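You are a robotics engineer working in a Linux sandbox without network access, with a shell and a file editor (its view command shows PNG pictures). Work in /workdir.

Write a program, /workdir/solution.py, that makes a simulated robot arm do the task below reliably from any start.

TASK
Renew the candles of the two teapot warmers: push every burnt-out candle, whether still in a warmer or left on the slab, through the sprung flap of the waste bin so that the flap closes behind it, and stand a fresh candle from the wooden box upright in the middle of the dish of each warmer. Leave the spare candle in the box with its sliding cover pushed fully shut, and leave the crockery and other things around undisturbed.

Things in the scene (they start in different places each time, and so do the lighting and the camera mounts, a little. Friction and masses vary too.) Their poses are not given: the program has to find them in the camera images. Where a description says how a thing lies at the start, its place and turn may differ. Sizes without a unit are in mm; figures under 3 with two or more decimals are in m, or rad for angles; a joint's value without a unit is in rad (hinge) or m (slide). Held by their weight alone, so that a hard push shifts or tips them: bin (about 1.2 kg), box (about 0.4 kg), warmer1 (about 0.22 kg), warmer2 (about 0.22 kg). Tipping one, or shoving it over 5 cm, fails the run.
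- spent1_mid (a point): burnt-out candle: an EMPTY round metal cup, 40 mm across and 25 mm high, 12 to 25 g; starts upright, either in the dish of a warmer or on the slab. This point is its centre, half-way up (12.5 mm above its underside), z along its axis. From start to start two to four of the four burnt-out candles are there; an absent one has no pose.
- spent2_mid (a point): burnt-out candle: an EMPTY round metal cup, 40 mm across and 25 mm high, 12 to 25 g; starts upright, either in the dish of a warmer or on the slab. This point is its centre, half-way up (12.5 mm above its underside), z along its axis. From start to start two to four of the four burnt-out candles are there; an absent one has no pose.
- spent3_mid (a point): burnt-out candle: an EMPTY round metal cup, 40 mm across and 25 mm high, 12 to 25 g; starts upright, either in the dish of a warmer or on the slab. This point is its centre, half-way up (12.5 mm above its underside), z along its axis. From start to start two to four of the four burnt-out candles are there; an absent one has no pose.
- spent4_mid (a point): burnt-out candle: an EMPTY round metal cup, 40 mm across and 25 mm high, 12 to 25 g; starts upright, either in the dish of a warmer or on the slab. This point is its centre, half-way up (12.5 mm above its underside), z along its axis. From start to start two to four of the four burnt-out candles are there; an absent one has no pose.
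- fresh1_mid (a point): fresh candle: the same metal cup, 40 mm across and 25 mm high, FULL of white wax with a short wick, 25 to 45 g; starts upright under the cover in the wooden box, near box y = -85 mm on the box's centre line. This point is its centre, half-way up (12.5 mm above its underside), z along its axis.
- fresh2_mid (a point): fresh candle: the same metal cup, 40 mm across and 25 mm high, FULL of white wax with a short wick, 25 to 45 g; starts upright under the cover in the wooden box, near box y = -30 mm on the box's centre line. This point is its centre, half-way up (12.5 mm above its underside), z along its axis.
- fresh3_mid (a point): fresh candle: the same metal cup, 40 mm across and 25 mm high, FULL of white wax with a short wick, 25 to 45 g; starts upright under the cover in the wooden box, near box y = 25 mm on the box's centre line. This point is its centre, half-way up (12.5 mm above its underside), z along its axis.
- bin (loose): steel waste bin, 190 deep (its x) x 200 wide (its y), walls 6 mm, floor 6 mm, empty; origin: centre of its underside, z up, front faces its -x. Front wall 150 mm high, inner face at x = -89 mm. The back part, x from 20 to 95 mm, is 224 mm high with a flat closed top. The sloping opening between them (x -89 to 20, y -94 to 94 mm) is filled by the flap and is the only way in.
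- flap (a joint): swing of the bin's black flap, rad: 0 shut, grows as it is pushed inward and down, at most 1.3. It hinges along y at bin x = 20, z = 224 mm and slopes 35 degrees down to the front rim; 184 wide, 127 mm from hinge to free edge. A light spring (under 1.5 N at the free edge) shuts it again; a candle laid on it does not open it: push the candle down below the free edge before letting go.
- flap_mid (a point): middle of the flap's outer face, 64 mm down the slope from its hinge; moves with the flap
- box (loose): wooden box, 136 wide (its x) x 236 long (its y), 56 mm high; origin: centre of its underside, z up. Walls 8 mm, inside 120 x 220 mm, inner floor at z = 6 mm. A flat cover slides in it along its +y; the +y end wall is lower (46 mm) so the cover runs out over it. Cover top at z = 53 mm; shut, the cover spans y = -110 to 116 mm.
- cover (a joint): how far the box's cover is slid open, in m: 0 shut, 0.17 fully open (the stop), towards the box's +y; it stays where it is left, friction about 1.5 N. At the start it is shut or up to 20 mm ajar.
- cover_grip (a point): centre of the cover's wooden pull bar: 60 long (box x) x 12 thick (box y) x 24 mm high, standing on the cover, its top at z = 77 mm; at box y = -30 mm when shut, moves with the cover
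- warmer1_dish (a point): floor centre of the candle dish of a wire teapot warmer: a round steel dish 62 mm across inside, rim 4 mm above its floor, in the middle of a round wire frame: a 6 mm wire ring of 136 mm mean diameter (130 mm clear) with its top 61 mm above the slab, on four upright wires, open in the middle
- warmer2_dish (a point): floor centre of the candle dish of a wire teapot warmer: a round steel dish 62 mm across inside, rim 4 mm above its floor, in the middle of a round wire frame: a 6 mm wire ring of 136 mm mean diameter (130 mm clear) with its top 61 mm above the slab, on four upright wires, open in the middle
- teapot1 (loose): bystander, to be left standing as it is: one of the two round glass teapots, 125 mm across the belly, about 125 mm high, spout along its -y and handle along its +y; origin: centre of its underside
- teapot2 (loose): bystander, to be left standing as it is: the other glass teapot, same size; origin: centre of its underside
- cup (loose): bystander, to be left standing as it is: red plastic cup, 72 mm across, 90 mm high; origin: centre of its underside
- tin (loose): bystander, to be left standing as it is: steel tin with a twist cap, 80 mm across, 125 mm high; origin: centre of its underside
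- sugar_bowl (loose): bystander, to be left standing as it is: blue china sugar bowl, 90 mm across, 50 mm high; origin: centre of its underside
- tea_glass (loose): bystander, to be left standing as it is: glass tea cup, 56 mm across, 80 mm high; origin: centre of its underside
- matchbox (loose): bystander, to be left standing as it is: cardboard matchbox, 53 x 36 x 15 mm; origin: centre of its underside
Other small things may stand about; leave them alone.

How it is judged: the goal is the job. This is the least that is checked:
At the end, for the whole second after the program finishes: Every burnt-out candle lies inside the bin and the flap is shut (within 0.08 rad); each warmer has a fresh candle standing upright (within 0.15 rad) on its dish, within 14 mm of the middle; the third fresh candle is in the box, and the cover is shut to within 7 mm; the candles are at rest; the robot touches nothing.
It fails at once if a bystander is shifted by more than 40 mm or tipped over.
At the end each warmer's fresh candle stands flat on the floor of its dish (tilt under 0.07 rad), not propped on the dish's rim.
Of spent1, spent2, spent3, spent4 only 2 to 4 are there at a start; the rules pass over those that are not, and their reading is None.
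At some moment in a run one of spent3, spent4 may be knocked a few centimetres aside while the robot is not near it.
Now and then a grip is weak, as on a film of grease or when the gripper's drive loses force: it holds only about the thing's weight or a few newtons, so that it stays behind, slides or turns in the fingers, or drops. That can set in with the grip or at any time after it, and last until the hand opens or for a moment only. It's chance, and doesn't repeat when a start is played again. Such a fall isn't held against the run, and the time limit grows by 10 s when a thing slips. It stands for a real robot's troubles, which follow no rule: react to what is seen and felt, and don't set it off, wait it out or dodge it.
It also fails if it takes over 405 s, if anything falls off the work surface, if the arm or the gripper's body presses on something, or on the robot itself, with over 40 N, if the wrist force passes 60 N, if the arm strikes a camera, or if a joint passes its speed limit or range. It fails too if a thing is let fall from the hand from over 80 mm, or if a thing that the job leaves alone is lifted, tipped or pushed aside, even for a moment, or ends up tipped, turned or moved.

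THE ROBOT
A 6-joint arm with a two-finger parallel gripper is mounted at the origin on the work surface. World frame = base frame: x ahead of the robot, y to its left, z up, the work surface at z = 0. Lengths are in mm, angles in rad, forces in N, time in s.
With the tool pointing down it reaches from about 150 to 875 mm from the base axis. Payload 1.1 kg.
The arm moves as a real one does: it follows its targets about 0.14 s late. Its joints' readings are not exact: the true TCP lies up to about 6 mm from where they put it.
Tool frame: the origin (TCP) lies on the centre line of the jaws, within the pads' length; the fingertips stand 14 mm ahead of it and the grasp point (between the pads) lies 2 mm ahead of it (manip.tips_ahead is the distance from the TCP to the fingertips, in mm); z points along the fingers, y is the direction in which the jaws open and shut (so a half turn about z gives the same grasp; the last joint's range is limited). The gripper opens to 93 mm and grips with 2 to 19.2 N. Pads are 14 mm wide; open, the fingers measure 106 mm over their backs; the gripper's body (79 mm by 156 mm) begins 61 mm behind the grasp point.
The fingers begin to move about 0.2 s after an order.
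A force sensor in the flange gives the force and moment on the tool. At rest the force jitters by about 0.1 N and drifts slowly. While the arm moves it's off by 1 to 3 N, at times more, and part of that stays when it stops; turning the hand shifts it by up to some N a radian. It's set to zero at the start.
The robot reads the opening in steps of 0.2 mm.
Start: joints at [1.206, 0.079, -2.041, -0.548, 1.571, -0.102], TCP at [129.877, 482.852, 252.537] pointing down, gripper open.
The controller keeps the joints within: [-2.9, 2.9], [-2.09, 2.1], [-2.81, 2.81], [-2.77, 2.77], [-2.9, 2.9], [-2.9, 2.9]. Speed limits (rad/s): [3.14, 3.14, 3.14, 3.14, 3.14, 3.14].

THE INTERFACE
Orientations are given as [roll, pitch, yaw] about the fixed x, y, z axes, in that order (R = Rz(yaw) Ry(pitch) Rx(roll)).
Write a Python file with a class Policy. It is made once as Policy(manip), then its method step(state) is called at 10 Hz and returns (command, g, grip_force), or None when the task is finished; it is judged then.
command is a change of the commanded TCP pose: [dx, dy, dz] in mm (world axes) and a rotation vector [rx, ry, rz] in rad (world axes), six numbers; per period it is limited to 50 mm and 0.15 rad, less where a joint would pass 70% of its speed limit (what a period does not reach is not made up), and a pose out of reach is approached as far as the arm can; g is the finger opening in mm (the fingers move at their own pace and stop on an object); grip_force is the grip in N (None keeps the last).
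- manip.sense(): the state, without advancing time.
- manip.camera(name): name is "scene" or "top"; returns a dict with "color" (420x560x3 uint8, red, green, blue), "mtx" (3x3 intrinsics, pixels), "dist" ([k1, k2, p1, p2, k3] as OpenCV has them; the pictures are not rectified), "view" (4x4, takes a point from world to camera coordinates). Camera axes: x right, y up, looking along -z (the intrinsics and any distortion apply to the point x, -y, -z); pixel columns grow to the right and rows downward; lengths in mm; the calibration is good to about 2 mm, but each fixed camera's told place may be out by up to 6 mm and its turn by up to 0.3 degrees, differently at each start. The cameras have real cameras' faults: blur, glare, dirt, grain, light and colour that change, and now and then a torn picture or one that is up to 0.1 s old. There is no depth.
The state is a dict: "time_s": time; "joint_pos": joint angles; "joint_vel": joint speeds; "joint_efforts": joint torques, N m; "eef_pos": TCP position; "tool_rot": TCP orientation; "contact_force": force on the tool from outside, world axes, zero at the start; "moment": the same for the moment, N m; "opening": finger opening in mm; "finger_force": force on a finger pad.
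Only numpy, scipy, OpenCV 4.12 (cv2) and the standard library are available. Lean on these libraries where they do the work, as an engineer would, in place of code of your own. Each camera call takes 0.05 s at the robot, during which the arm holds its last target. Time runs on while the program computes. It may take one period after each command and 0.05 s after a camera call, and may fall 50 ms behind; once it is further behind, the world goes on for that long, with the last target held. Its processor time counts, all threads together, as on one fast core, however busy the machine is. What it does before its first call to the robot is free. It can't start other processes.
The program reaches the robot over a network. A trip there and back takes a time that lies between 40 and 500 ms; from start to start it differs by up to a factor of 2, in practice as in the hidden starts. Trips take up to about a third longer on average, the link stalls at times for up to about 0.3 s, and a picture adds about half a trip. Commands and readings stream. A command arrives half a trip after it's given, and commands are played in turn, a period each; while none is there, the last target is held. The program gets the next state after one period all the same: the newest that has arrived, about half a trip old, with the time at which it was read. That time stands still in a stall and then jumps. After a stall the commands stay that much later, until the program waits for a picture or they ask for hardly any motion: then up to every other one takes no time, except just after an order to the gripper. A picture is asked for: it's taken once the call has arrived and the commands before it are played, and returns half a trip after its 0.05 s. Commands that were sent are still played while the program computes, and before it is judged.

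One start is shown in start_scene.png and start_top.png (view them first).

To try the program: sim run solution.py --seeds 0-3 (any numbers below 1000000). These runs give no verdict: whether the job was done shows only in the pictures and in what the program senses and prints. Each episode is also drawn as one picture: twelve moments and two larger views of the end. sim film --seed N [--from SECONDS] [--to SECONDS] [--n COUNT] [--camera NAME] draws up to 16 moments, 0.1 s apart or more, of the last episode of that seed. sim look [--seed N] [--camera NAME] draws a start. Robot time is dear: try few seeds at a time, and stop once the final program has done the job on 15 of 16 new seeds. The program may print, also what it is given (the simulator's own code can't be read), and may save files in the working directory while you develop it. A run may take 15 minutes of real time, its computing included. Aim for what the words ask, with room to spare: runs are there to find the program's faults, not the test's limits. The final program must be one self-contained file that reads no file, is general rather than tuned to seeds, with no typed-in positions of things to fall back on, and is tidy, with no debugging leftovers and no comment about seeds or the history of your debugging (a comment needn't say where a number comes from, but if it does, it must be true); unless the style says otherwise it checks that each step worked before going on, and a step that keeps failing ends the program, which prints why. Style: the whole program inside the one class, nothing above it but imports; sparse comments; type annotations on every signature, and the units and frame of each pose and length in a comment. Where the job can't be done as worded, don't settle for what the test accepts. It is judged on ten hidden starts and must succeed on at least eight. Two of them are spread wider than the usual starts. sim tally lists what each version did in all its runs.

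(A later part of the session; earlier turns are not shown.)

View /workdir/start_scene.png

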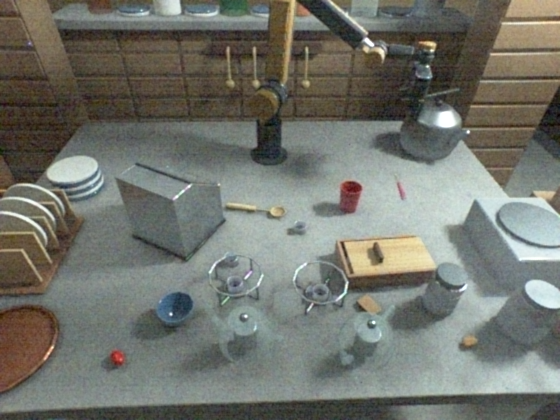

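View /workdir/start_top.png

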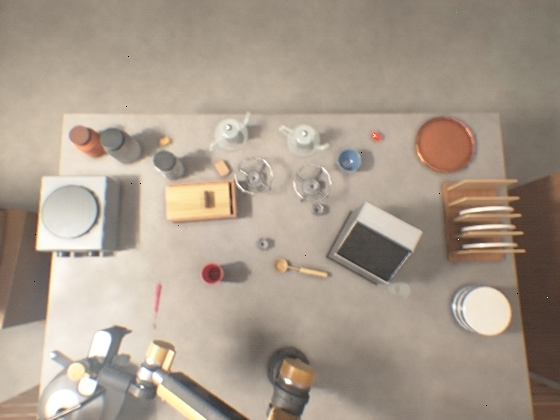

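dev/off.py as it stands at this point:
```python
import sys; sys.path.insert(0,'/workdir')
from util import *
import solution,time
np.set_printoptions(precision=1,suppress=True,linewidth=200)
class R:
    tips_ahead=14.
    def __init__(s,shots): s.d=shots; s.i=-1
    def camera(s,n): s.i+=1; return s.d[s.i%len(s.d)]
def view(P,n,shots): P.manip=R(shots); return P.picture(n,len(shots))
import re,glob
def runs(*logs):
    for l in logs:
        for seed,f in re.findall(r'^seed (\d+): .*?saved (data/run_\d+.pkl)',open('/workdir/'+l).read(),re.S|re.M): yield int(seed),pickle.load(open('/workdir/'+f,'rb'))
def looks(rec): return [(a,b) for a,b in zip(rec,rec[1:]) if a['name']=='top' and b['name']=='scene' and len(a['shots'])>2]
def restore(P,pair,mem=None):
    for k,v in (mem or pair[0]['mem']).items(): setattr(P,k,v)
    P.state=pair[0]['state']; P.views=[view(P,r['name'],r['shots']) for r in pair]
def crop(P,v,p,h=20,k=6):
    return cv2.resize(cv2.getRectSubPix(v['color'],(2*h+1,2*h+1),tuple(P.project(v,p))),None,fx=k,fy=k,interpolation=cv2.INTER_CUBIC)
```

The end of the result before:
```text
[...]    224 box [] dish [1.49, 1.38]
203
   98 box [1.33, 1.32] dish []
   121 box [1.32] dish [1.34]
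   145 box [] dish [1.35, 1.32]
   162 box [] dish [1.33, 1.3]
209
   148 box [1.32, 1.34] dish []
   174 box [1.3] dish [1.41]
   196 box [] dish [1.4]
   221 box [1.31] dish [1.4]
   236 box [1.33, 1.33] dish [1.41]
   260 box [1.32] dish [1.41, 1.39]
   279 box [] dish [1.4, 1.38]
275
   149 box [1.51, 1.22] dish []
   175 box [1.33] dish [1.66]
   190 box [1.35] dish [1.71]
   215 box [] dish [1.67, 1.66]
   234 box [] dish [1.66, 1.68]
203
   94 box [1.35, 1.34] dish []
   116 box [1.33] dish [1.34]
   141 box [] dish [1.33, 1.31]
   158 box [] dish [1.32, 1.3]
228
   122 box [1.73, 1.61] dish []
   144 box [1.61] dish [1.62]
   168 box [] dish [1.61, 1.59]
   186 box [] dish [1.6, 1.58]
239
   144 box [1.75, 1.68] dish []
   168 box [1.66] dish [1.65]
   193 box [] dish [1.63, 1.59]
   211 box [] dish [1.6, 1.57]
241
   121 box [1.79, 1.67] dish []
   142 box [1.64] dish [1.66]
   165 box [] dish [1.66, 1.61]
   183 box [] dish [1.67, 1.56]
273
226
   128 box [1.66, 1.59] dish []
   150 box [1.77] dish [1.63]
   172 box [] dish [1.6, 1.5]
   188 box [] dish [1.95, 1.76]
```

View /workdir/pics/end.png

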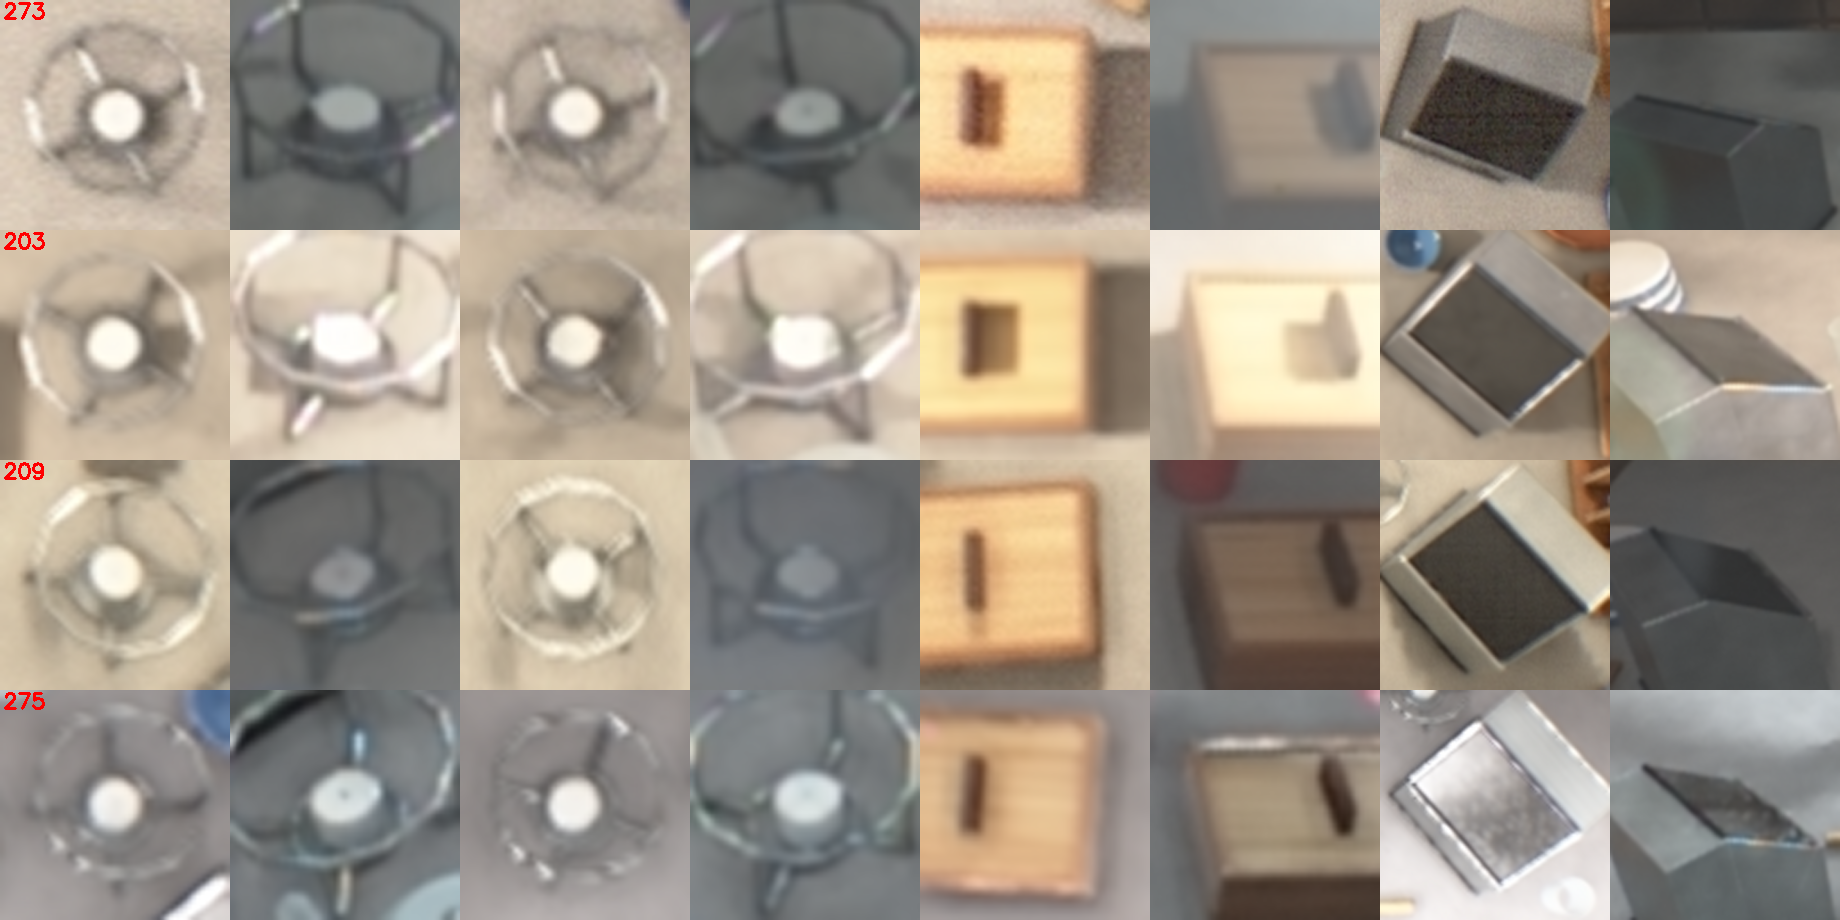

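```bash
cd /workdir/dev; cat > t35.py <<'E'
from off import *
A=[];B=[]
def ft(P,xy,z,q):
    c=dict(xy=xy[:2],z=z,axis=None); v=P.views[1]
    return round(q,2),round(float(np.percentile(P.blue(v,c,(6,10,14)),35)/np.percentile(P.blue(v,c,(30,38,46)),65)),2),round(P.whiteness(c),2)
for seed,(rec,track) in runs(*sys.argv[1:]):
    P=solution.Policy(None)
    for pair in looks(rec)[1:]:
        restore(P,pair); sl=P.find_cover(P.box,185)
        if max(sl,P.slide)<60: continue
        P.slide=sl
        for w in P.warmers:
            p,q=P.fit(P.wax_cues(P.views,4),w,(2,2,0),9,3); A.append((*ft(P,p,4,q),seed))
        if sl>100:
            sp=P.place(P.box,[(x,y,0) for x in range(-39,40,3) for y in range(-94,int(sl)-128,3)]); sc=P.support(P.wax_cues(P.views,6),sp)
            while sc.max()>.35:
                b=sp[sc.argmax()]; p,q=P.fit(P.wax_cues(P.views,6),b,(2,2,0),1,3); B.append((*ft(P,p,6,q),seed)); sc[np.linalg.norm(sp-b,axis=1)<38]=0
for n,L in(('dish',A),('box',B)):
    L.sort(); print(n,len(L),[a for a in L if .42<a[0]<1.2]); print('  low ratio',sorted([a for a in L if a[0]>.7],key=lambda a:a[1])[:8])
E
python3 t35.py r1.log r2.log r3.log r4.log r5.log r7.log r8.log
```

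```text
dish 192 [(0.43, 0.75, 0.83, 100), (0.43, 0.82, 0.95, 20), (0.43, 0.98, 1.01, 209), (0.44, 0.77, 0.87, 102), (0.45, 1.04, 1.38, 228), (0.46, 0.81, 0.94, 228), (0.46, 0.84, 0.87, 4), (0.47, 0.86, 0.95, 275), (0.48, 0.67, 0.75, 17), (0.48, 0.81, 0.94, 228), (0.48, 0.86, 0.95, 275), (0.51, 0.83, 0.85, 0), (0.51, 0.86, 0.95, 275), (0.54, 0.85, 0.94, 0)]
  low ratio [(1.31, 1.21, 1.39, 209), (1.25, 1.24, 1.39, 209), (1.26, 1.24, 1.38, 209), (1.67, 1.26, 1.34, 203), (1.66, 1.27, 1.33, 203), (1.67, 1.27, 1.32, 203), (1.67, 1.27, 1.33, 203), (1.67, 1.27, 1.35, 203)]
box 187 [(0.43, 0.36, 0.37, 4), (0.43, 0.59, 0.59, 0), (0.43, 0.65, 0.57, 19), (0.43, 0.69, 0.53, 17), (0.43, 0.69, 0.53, 17), (0.43, 0.69, 0.54, 17), (0.43, 0.76, 0.51, 100), (0.43, 0.84, 0.5, 1), (0.43, 1.09, 0.72, 17), (0.44, 0.35, 0.25, 20), (0.44, 0.55, 0.36, 2), (0.44, 0.58, 0.46, 20), (0.44, 0.68, 0.58, 19), (0.44, 0.87, 0.66, 100), (0.44, 1.04, 0.7, 9), (0.44, 1.06, 0.65, 2), (0.45, 0.67, 0.58, 101), (0.45, 0.76, 0.82, 203), (0.45, 0.9, 0.66, 100), (0.45, 1.45, 1.02, 228), (0.46, 0.43, 0.29, 0), (0.46, 0.55, 0.33, 0), (0.46, 0.61, 0.54, 19), (0.46, 0.72, 0.75, 19), (0.46, 0.78, 0.66, 100), (0.46, 1.07, 0.8, 19), (0.47, 0.49, 0.27, 19), (0.47, 0.68, 0.56, 101), (0.47, 0.85, 0.54, 1), (0.47, 1.09, 0.67, 2), (0.47, 1.1, 0.81, 101), (0.48, 0.26, 0.22, 20), (0.48, 0.32, 0.29, 11), (0.48, 0.32, 0.29, 11), (0.48, 0.86, 0.74, 226), (0.48, 1.05, 0.72, 17), (0.49, 0.31, 0.27, 101), (0.49, 0.44, 0.27, 19), (0.49, 0.7, 0.58, 17), (0.49, 0.81, 0.72, 19), (0.5, 0.5, 0.28, 19), (0.5, 0.86, 0.74, 226), (0.5, 1.04, 0.72, 17), (0.51, 1.08, 0.8, 101), (0.51, 1.41, 1.02, 228), (0.52, 0.44, 0.26, 2), (0.52, 0.48, 0.37, 17), (0.52, 0.52, 0.37, 17), (0.52, 0.58, 0.65, 226), (0.52, 0.73, 0.67, 103), (0.52, 1.1, 0.78, 19), (0.53, 0.46, 0.31, 19), (0.54, 0.26, 0.23, 101), (0.56, 0.85, 0.78, 19), (0.59, 0.36, 0.19, 103), (0.59, 0.53, 0.37, 17), (0.6, 0.35, 0.19, 103), (0.6, 0.54, 0.37, 17), (0.62, 0.22, 0.21, 103), (0.65, 0.99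, 0.96, 275), (0.78, 0.2, 0.19, 9), (0.78, 0.25, 0.17, 9), (0.78, 0.26, 0.19, 9)]
  low ratio [(0.78, 0.2, 0.19, 9), (0.78, 0.25, 0.17, 9), (0.78, 0.26, 0.19, 9), (1.31, 1.42, 1.07, 19), (1.66, 1.42, 1.32, 203), (1.44, 1.45, 1.33, 203), (1.68, 1.45, 1.32, 203), (2.09, 1.46, 1.33, 203)]
```

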